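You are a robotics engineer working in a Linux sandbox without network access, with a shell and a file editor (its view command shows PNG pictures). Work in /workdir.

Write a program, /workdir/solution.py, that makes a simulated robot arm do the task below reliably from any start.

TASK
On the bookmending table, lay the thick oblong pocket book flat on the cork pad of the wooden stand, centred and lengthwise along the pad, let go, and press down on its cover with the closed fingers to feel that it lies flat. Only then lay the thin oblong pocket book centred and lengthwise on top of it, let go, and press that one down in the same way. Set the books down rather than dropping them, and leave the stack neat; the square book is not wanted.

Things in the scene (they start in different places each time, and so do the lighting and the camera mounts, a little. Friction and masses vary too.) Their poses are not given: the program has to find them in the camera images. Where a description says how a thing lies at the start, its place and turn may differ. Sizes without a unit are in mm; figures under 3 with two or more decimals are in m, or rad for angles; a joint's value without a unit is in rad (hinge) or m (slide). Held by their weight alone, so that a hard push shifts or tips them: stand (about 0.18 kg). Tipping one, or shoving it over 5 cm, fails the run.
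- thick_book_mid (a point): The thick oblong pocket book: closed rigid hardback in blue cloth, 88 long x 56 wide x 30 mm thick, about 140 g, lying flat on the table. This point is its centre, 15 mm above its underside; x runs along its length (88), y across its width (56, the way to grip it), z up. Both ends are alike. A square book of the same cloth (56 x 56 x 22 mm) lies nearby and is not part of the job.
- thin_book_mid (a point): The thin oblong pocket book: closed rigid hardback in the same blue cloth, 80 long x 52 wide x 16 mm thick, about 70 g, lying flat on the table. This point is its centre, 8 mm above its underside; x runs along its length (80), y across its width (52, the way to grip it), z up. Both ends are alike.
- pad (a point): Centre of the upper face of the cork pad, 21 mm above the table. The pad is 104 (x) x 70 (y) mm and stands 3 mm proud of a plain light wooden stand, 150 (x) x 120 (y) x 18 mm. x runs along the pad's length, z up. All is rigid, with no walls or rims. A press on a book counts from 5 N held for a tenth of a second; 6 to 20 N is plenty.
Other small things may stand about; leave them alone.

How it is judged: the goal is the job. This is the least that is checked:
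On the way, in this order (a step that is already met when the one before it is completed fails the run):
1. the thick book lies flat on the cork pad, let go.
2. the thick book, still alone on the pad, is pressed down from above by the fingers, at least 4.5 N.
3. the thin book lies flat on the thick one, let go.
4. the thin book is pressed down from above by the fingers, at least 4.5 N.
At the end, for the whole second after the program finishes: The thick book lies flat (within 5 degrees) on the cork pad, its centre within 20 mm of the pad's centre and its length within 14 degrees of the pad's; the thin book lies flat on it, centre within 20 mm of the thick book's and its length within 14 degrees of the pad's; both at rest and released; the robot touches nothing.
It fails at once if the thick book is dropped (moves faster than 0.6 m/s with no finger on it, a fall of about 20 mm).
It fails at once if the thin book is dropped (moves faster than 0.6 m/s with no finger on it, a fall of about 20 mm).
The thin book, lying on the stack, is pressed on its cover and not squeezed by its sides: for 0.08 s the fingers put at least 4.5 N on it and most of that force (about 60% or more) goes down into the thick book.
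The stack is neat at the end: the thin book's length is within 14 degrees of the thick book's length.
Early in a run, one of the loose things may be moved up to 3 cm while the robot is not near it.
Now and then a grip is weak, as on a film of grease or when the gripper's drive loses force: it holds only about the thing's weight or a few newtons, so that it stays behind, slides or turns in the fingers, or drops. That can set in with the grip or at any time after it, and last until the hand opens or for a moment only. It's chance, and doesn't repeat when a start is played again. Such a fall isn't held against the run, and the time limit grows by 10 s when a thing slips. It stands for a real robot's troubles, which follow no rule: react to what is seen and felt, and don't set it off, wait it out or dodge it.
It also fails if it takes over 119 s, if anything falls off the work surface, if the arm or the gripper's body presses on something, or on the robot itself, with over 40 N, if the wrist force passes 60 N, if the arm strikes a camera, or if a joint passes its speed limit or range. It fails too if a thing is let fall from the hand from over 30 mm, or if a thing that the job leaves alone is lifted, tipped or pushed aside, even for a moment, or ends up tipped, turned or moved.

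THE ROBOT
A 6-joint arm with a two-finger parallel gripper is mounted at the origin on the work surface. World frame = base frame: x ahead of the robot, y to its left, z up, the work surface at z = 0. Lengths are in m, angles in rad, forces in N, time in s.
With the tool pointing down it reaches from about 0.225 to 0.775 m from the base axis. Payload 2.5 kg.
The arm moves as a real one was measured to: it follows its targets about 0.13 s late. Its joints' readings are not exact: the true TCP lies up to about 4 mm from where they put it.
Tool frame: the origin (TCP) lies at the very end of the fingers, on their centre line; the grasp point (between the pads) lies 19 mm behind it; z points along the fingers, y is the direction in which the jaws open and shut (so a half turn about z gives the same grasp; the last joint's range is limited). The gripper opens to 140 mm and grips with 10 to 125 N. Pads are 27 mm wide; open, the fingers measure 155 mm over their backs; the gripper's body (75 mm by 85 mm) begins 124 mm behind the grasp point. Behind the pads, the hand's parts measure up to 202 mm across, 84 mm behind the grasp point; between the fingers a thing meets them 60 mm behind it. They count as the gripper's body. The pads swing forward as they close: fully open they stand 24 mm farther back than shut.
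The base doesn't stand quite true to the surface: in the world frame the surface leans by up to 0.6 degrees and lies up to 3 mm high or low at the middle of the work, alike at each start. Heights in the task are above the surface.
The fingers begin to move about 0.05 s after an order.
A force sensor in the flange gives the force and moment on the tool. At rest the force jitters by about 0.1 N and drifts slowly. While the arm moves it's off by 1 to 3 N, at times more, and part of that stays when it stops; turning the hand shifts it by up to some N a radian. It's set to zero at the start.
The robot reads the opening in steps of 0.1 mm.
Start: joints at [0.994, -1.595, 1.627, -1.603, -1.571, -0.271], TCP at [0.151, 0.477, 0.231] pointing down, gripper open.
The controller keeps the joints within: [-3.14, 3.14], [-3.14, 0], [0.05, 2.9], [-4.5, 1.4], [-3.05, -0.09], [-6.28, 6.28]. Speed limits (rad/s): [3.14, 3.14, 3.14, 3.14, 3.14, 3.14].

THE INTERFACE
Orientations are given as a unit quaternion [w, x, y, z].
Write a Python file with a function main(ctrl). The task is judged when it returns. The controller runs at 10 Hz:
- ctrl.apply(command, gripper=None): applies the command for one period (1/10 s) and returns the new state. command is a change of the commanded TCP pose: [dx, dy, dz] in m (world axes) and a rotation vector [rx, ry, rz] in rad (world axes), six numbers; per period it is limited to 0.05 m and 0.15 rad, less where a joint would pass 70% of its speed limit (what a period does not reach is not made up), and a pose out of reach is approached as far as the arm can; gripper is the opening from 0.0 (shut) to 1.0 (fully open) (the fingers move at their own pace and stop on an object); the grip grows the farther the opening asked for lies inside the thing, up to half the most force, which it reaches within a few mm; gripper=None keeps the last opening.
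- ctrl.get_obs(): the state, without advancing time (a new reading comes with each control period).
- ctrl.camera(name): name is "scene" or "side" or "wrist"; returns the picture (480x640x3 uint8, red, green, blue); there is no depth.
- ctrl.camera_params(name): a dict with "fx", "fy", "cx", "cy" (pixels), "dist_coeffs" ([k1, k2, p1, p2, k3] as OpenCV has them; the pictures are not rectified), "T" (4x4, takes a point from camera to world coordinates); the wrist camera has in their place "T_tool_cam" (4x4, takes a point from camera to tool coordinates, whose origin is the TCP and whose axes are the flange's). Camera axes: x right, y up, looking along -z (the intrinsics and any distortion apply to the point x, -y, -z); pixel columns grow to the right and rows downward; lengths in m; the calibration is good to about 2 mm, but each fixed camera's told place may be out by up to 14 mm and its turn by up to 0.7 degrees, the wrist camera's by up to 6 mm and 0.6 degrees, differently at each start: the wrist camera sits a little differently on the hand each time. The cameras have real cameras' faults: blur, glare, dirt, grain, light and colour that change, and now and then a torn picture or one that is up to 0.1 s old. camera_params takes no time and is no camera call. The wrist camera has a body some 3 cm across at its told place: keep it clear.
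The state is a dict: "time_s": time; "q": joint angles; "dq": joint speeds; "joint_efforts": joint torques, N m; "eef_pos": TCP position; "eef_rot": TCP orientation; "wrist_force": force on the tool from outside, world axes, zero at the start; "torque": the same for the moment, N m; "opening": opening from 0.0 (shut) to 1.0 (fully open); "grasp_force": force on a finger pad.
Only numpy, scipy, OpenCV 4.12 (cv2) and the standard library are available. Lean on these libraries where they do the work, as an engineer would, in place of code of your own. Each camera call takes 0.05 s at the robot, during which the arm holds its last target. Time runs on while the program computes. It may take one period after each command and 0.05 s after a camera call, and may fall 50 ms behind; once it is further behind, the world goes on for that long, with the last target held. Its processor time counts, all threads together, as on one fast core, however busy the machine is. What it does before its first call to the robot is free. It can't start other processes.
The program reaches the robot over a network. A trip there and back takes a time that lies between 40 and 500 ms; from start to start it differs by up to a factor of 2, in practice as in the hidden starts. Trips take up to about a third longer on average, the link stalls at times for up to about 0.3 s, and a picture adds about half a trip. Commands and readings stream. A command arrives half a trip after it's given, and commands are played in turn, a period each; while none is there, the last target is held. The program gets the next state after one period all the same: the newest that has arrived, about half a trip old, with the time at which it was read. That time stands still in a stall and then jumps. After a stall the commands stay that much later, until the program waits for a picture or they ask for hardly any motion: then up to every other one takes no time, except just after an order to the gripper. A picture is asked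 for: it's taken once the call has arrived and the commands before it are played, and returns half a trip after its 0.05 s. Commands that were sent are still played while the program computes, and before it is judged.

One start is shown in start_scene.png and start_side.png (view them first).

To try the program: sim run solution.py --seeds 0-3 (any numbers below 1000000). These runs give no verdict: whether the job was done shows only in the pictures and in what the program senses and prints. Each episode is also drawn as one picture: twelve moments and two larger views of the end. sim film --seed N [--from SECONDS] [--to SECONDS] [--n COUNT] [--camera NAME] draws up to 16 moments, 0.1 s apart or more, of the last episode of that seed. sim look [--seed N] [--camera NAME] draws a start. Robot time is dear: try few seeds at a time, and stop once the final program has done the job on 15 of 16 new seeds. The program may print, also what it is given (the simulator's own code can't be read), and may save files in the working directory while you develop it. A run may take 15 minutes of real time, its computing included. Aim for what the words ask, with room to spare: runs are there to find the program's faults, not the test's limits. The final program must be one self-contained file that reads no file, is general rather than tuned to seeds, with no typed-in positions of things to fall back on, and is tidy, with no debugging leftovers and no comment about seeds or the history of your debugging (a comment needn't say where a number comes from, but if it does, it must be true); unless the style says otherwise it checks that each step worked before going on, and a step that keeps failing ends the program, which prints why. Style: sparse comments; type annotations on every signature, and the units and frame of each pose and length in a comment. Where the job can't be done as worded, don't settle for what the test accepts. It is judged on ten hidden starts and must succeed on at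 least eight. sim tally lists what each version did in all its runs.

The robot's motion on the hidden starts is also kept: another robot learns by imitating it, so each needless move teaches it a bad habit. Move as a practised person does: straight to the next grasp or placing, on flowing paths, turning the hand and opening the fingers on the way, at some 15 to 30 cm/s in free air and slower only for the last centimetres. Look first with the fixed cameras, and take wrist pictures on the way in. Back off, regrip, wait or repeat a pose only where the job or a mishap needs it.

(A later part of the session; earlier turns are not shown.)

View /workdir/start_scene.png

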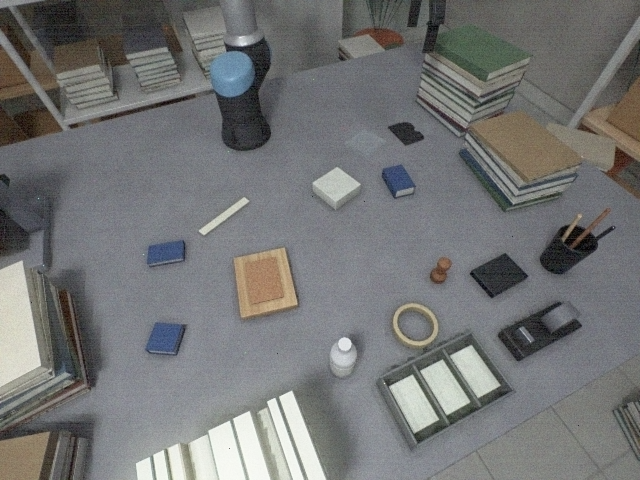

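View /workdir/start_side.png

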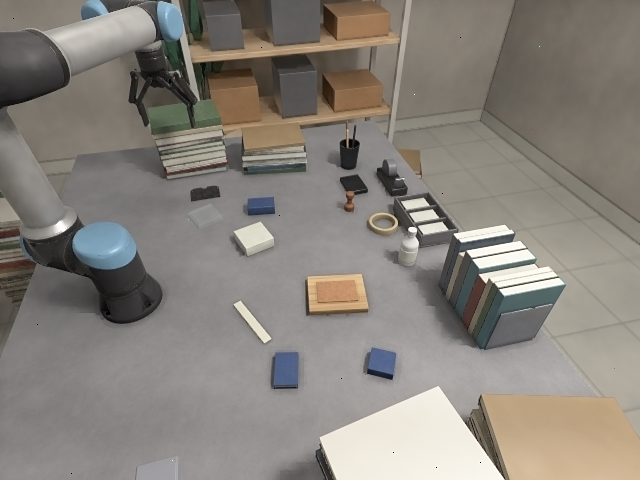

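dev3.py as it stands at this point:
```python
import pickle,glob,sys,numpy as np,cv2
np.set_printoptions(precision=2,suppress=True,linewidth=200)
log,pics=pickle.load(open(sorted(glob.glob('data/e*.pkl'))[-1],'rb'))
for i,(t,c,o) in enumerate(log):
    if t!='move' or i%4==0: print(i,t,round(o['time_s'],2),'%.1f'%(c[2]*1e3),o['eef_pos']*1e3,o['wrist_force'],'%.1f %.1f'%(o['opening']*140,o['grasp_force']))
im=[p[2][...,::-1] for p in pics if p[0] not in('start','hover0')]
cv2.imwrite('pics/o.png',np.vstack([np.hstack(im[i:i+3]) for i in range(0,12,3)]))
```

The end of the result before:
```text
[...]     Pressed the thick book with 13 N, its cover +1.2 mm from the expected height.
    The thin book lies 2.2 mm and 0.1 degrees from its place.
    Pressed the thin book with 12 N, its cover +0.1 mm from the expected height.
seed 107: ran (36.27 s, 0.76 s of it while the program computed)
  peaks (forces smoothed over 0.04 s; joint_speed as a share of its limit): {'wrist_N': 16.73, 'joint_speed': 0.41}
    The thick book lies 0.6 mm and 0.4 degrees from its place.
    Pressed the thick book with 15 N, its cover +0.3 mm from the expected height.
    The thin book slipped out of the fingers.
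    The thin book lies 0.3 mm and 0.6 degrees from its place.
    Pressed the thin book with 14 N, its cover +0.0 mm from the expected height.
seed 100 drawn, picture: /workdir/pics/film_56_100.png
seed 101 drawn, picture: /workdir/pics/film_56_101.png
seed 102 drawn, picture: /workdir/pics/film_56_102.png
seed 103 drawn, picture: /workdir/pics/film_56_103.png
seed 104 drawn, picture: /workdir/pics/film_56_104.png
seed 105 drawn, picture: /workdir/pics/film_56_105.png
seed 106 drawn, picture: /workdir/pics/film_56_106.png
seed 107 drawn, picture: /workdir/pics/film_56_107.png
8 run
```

```bash
cd /workdir; sim run solution.py --seeds 108-115 | cut -c1-170 | grep -v -e printed -e drawn; python3 - <<'E'
import cv2,glob,numpy as np
t=[]
for s in range(100,116):
    f=sorted(glob.glob(f'pics/film_*_{s}.png'))[-1]; im=cv2.imread(f)
    a=im[800:1010,200:400]; b=cv2.resize(im[830:980,820:1020],(280,210)); c=np.hstack([a,b]); cv2.putText(c,str(s),(4,18),0,.6,(0,0,255),2); t.append(c)
cv2.imwrite('pics/o.png',np.vstack([np.hstack(t[i:i+4]) for i in range(0,16,4)]))
E
sim film --seed 102 --from 21 --to 30 --n 12 --camera side
```

View /workdir/pics/o.png

```text
seed 108: ran (30.89 s, 0.78 s of it while the program computed)
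  peaks (forces smoothed over 0.04 s; joint_speed as a share of its limit): {'wrist_N': 18.82, 'joint_speed': 0.19}
    The thick book lies 1.6 mm and 0.2 degrees from its place.
    Pressed the thick book with 17 N, its cover +0.3 mm from the expected height.
    The thin book lies 0.5 mm and 0.2 degrees from its place.
    Pressed the thin book with 16 N, its cover +0.1 mm from the expected height.
seed 109: ran (35.56 s, 0.69 s of it while the program computed)
  peaks (forces smoothed over 0.04 s; joint_speed as a share of its limit): {'wrist_N': 17.39, 'joint_speed': 0.45}
    The thick book lies 1.8 mm and 0.2 degrees from its place.
    Pressed the thick book with 13 N, its cover -0.6 mm from the expected height.
    The thin book lies 0.4 mm and 0.1 degrees from its place.
    Pressed the thin book with 15 N, its cover -0.0 mm from the expected height.
seed 110: ran (34.6 s, 0.68 s of it while the program computed)
  peaks (forces smoothed over 0.04 s; joint_speed as a share of its limit): {'wrist_N': 17.58, 'joint_speed': 0.43}
    The thick book lies 1.4 mm and 0.1 degrees from its place.
    Pressed the thick book with 17 N, its cover -0.6 mm from the expected height.
    The thin book lies 1.4 mm and 0.2 degrees from its place.
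    Pressed the thin book with 15 N, its cover +0.0 mm from the expected height.
seed 111: ran (35.78 s, 0.72 s of it while the program computed)
  peaks (forces smoothed over 0.04 s; joint_speed as a share of its limit): {'wrist_N': 14.32, 'joint_speed': 0.37}
    The thick book lies 0.6 mm and 0.3 degrees from its place.
    Pressed the thick book with 13 N, its cover +0.4 mm from the expected height.
    The thin book lies 1.2 mm and 0.3 degrees from its place.
    Pressed the thin book with 14 N, its cover +0.0 mm from the expected height.
seed 112: ran (34.29 s, 0.68 s of it while the program computed)
  peaks (forces smoothed over 0.04 s; joint_speed as a share of its limit): {'wrist_N': 23.27, 'joint_speed': 0.29}
    The thick book lies 0.9 mm and 0.0 degrees from its place.
    Pressed the thick book with 15 N, its cover -0.7 mm from the expected height.
    The thin book lies 2.7 mm and 0.5 degrees from its place.
    Pressed the thin book with 16 N, its cover +0.0 mm from the expected height.
seed 113: ran (38.1 s, 0.68 s of it while the program computed)
  peaks (forces smoothed over 0.04 s; joint_speed as a share of its limit): {'wrist_N': 17.83, 'joint_speed': 0.49}
    The thick book lies 1.3 mm and 0.1 degrees from its place.
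    Pressed the thick book with 15 N, its cover -0.0 mm from the expected height.
    The thin book lies 2.1 mm and 0.0 degrees from its place.
    Pressed the thin book with 16 N, its cover +0.0 mm from the expected height.
seed 114: ran (32.21 s, 0.74 s of it while the program computed)
  peaks (forces smoothed over 0.04 s; joint_speed as a share of its limit): {'wrist_N': 15.56, 'joint_speed': 0.47}
    The thick book lies 1.5 mm and 0.5 degrees from its place.
    Pressed the thick book with 14 N, its cover -0.1 mm from the expected height.
    The thin book lies 0.1 mm and 0.4 degrees from its place.
    Pressed the thin book with 15 N, its cover +0.0 mm from the expected height.
seed 115: ran (34.34 s, 0.77 s of it while the program computed)
  peaks (forces smoothed over 0.04 s; joint_speed as a share of its limit): {'wrist_N': 14.12, 'joint_speed': 0.46}
    The thick book lies 0.7 mm and 0.1 degrees from its place.
    Pressed the thick book with 14 N, its cover -0.2 mm from the expected height.
    The thin book lies 3.2 mm and 0.0 degrees from its place.
    Pressed the thin book with 14 N, its cover +0.0 mm from the expected height.
8 run
picture: /workdir/pics/part_1_102.png
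```

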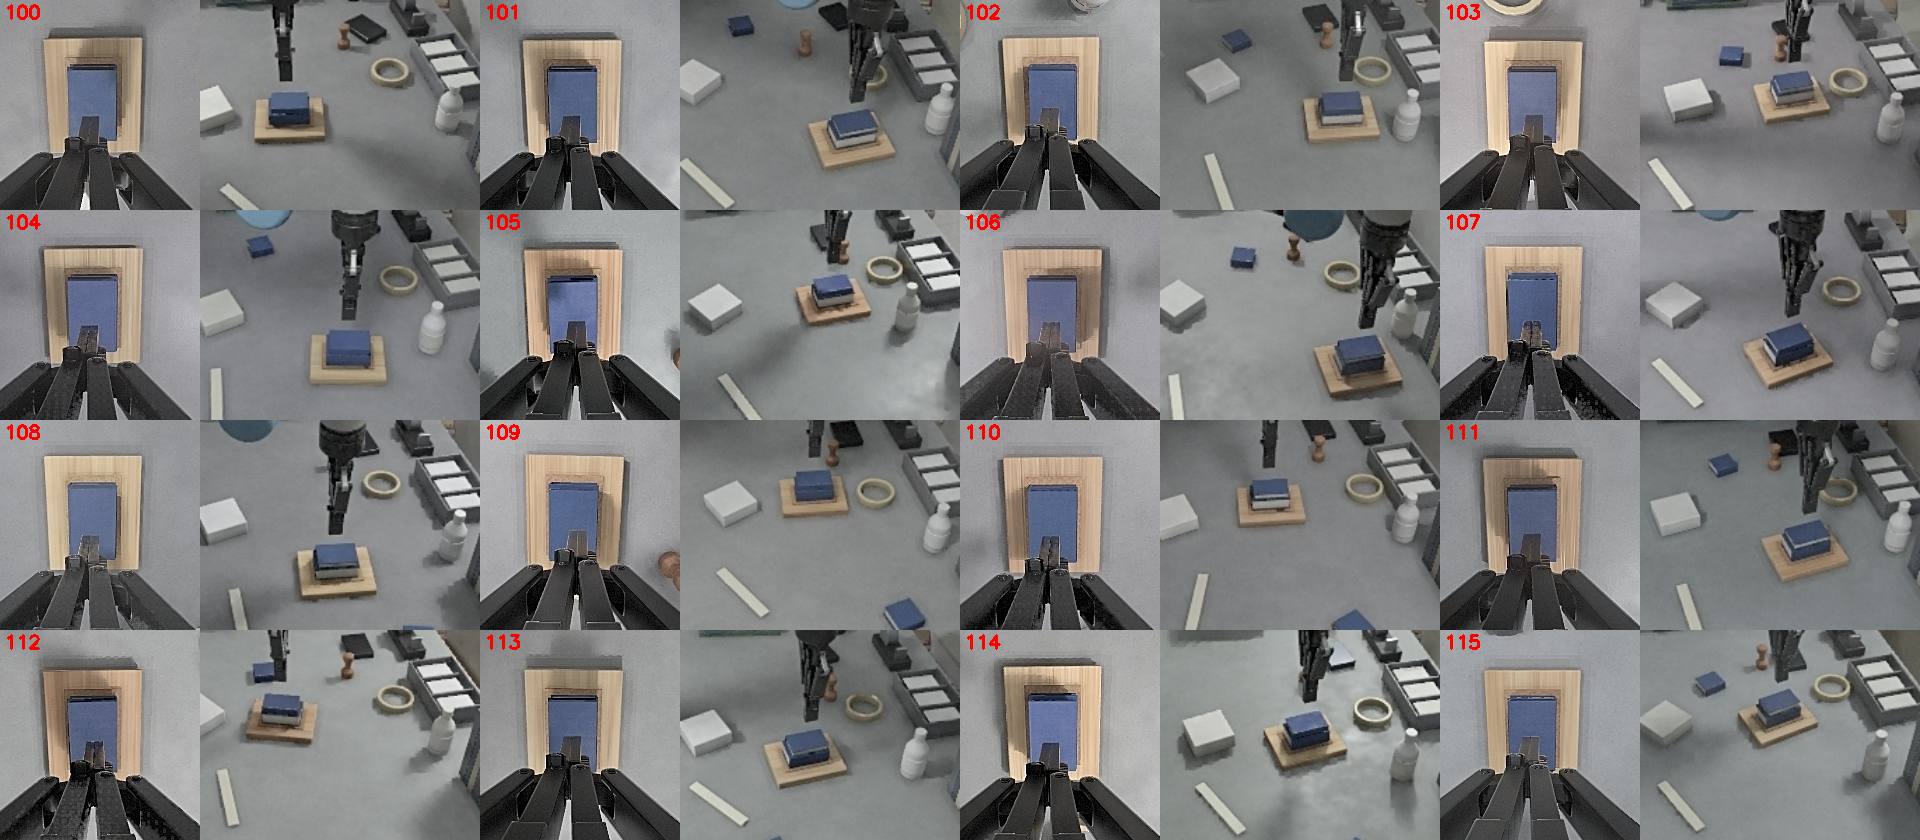

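```bash
cd /workdir; python3 - <<'E'
import cv2,glob,numpy as np
t=[]
for s in range(100,116):
    im=cv2.imread(sorted(glob.glob(f'pics/film_*_{s}.png'))[-1]); a=cv2.cvtColor(im[:225,:300],6); b=cv2.cvtColor(im[450:675,900:1200],6)
    t.append(cv2.resize(np.dstack([a,a,b]),None,fx=1.6,fy=1.6))
cv2.imwrite('pics/o.png',np.vstack([np.hstack(t[i:i+4]) for i in range(0,16,4)]))
E
sim tally | tail -20; grep -nE "DBG|seed|open\(" solution.py
```

View /workdir/pics/o.png

View /workdir/pics/part_1_102.png

```text
version 1, grab.py: 12 runs, on seeds 0-11; peak wrist force 0 N, highest fall 0 mm, largest shift of a thing to be left alone 0 mm
version 2, exp.py: 1 runs, on seeds 2; peak wrist force 30 N, highest fall 0 mm, largest shift of a thing to be left alone 0 mm
version 3, dev_run.py: 6 runs, on seeds 0-5; peak wrist force 20 N, highest fall 0 mm, largest shift of a thing to be left alone 0 mm
version 4, dev_drop.py: 6 runs, on seeds 12-17; peak wrist force 48 N, highest fall 62 mm, largest shift of a thing to be left alone 0 mm
version 5, dev_drop.py: 6 runs, on seeds 18-23; peak wrist force 26 N, highest fall 57 mm, largest shift of a thing to be left alone 0 mm
version 6, dev_drop.py: 1 runs, on seeds 12; peak wrist force 18 N, highest fall 0 mm, largest shift of a thing to be left alone 0 mm
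version 7, dev_drop.py: 4 runs, on seeds 24-27; peak wrist force 19 N, highest fall 57 mm, largest shift of a thing to be left alone 0 mm
version 8, dev_drop.py: 4 runs, on seeds 28-31; peak wrist force 18 N, highest fall 28 mm, largest shift of a thing to be left alone 0 mm
version 9, dev_shift.py: 8 runs, on seeds 32-39; peak wrist force 22 N, highest fall 1 mm, largest shift of a thing to be left alone 0 mm
version 10, solution.py as it stands: 16 runs, on seeds 100-115; peak wrist force 31 N, highest fall 0 mm, largest shift of a thing to be left alone 0 mm
```

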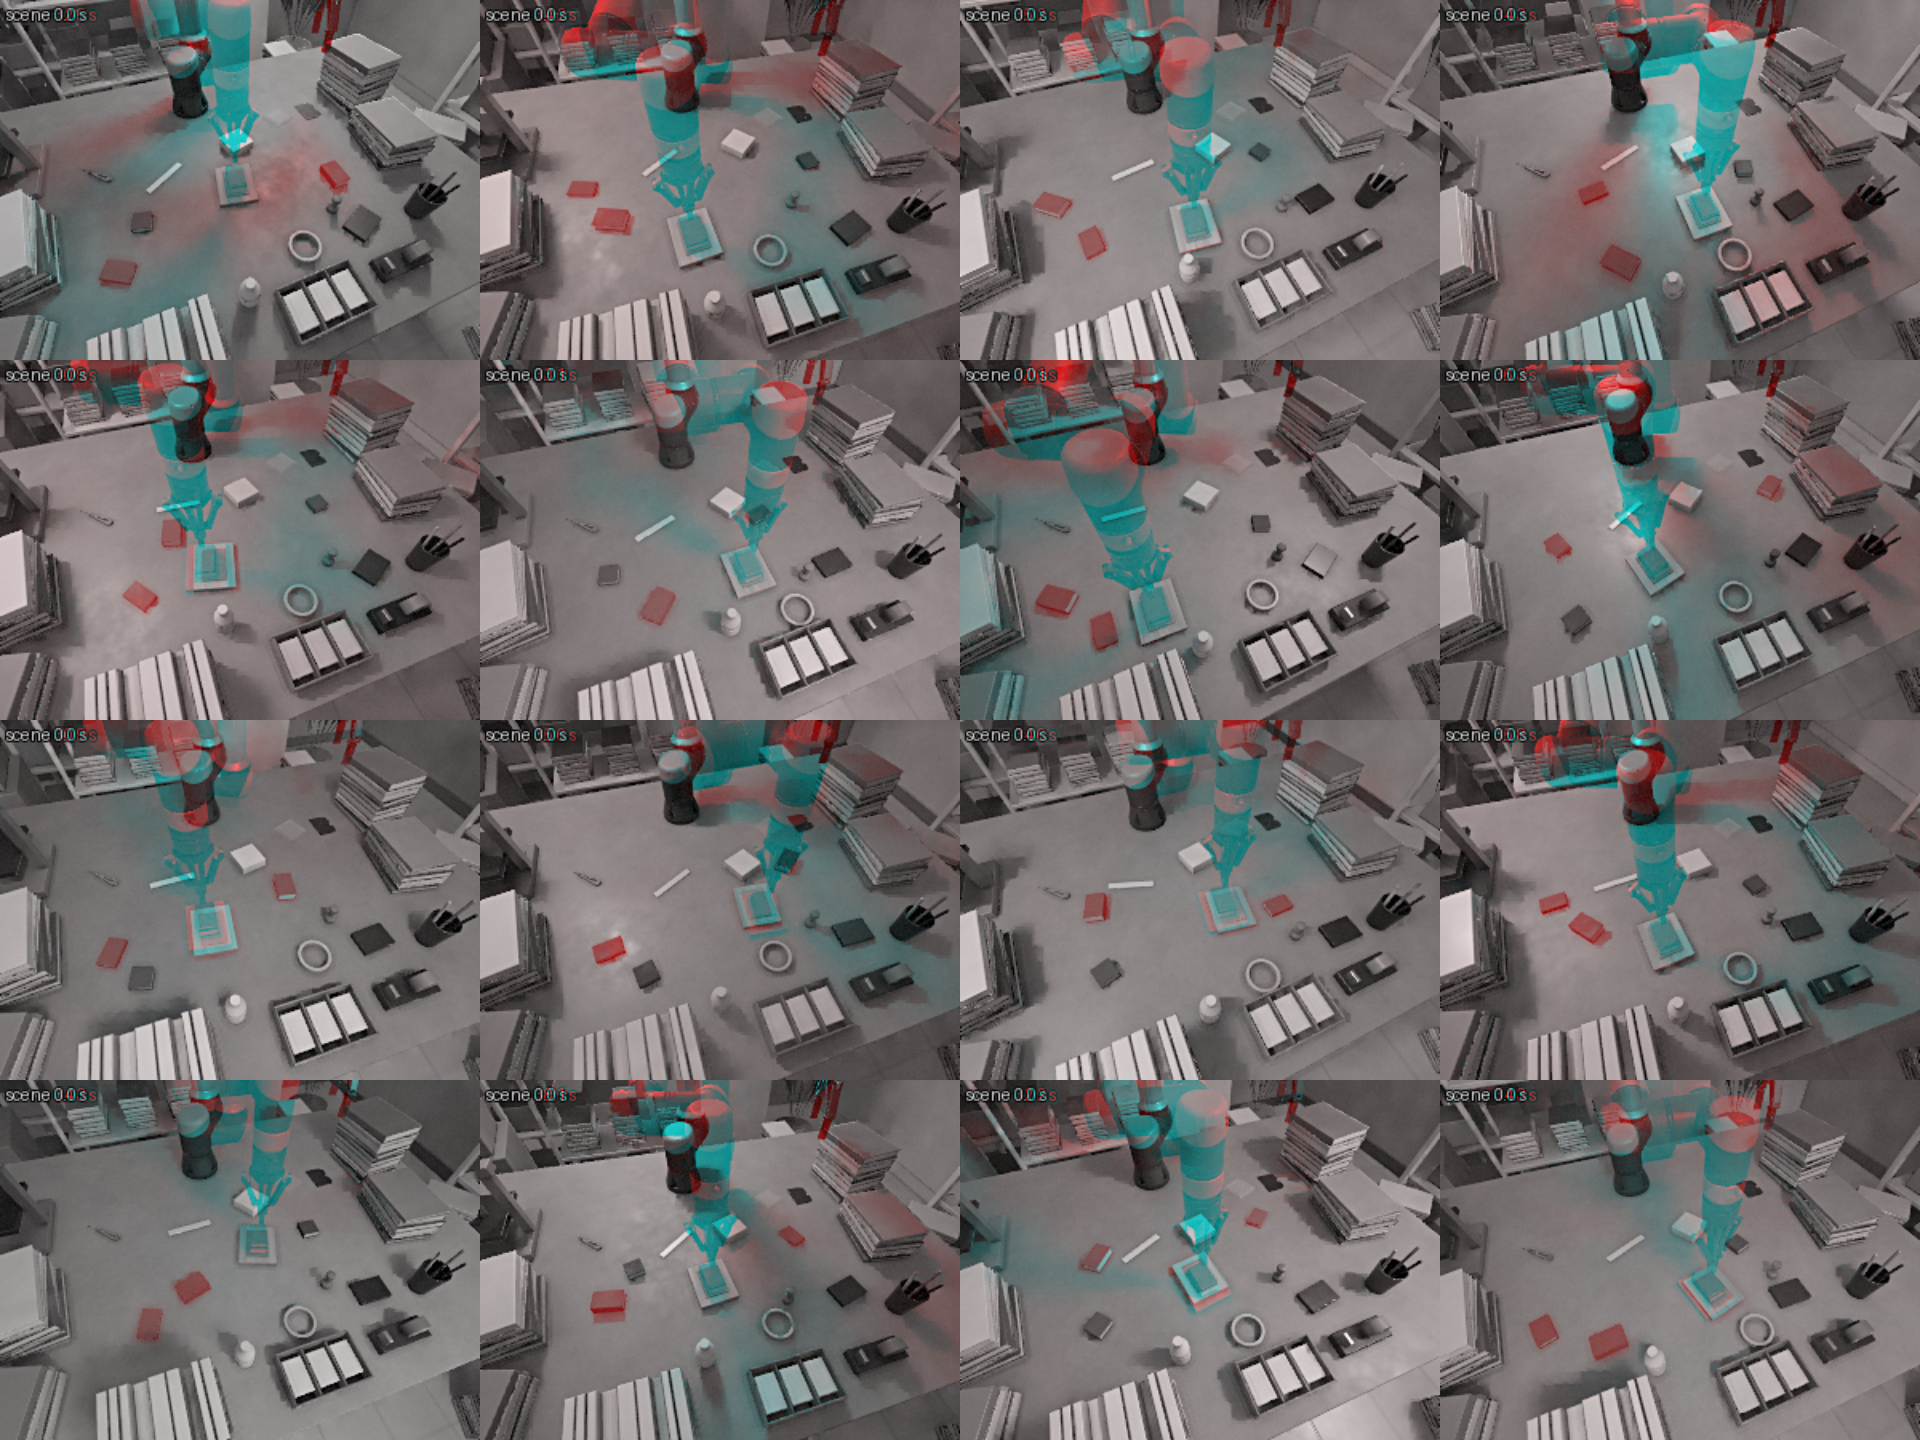

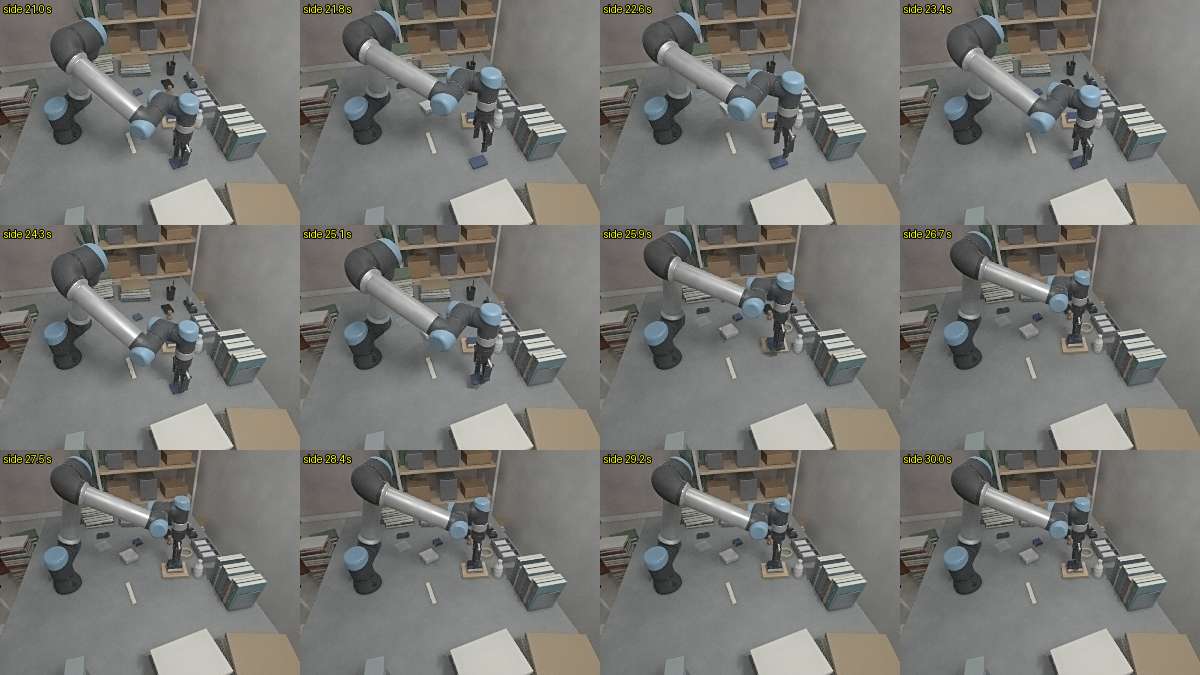

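```bash
cd /workdir; python3 - <<'E'
import cv2,glob,numpy as np
rows=[]
for s in (104,108,109,110,114,115):
    im=cv2.imread(sorted(glob.glob(f'pics/film_*_{s}.png'))[-1]); g=lambda i:cv2.cvtColor(im[225*(i//4):225*(i//4)+225,300*(i%4):300*(i%4)+300],6)[70:170,90:230]
    rows.append(np.hstack([cv2.resize(np.dstack([g(a),g(a),g(b)]),None,fx=2.5,fy=2.5) for a,b in ((0,2),(2,11))]))
cv2.imwrite('pics/o.png',np.vstack([np.hstack(rows[i:i+2]) for i in (0,2,4)]))
E
```

View /workdir/pics/o.png

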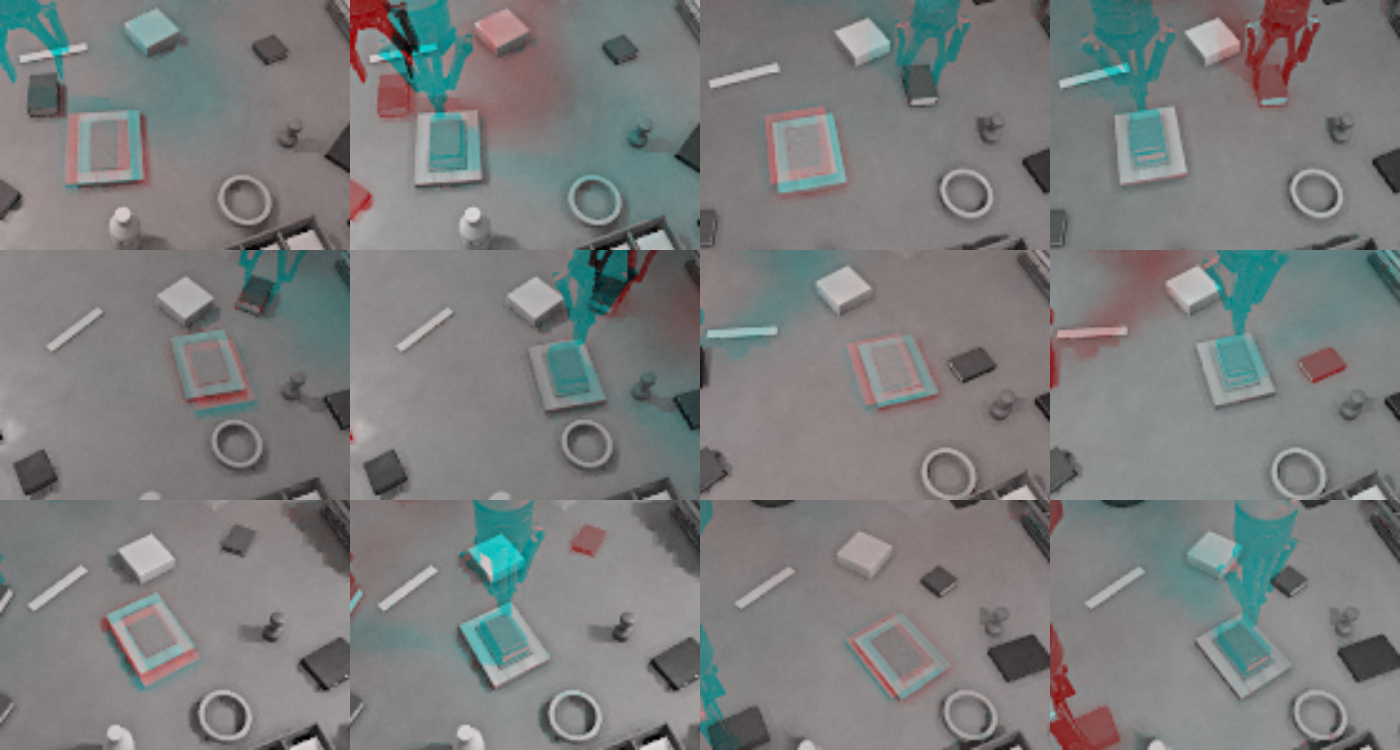

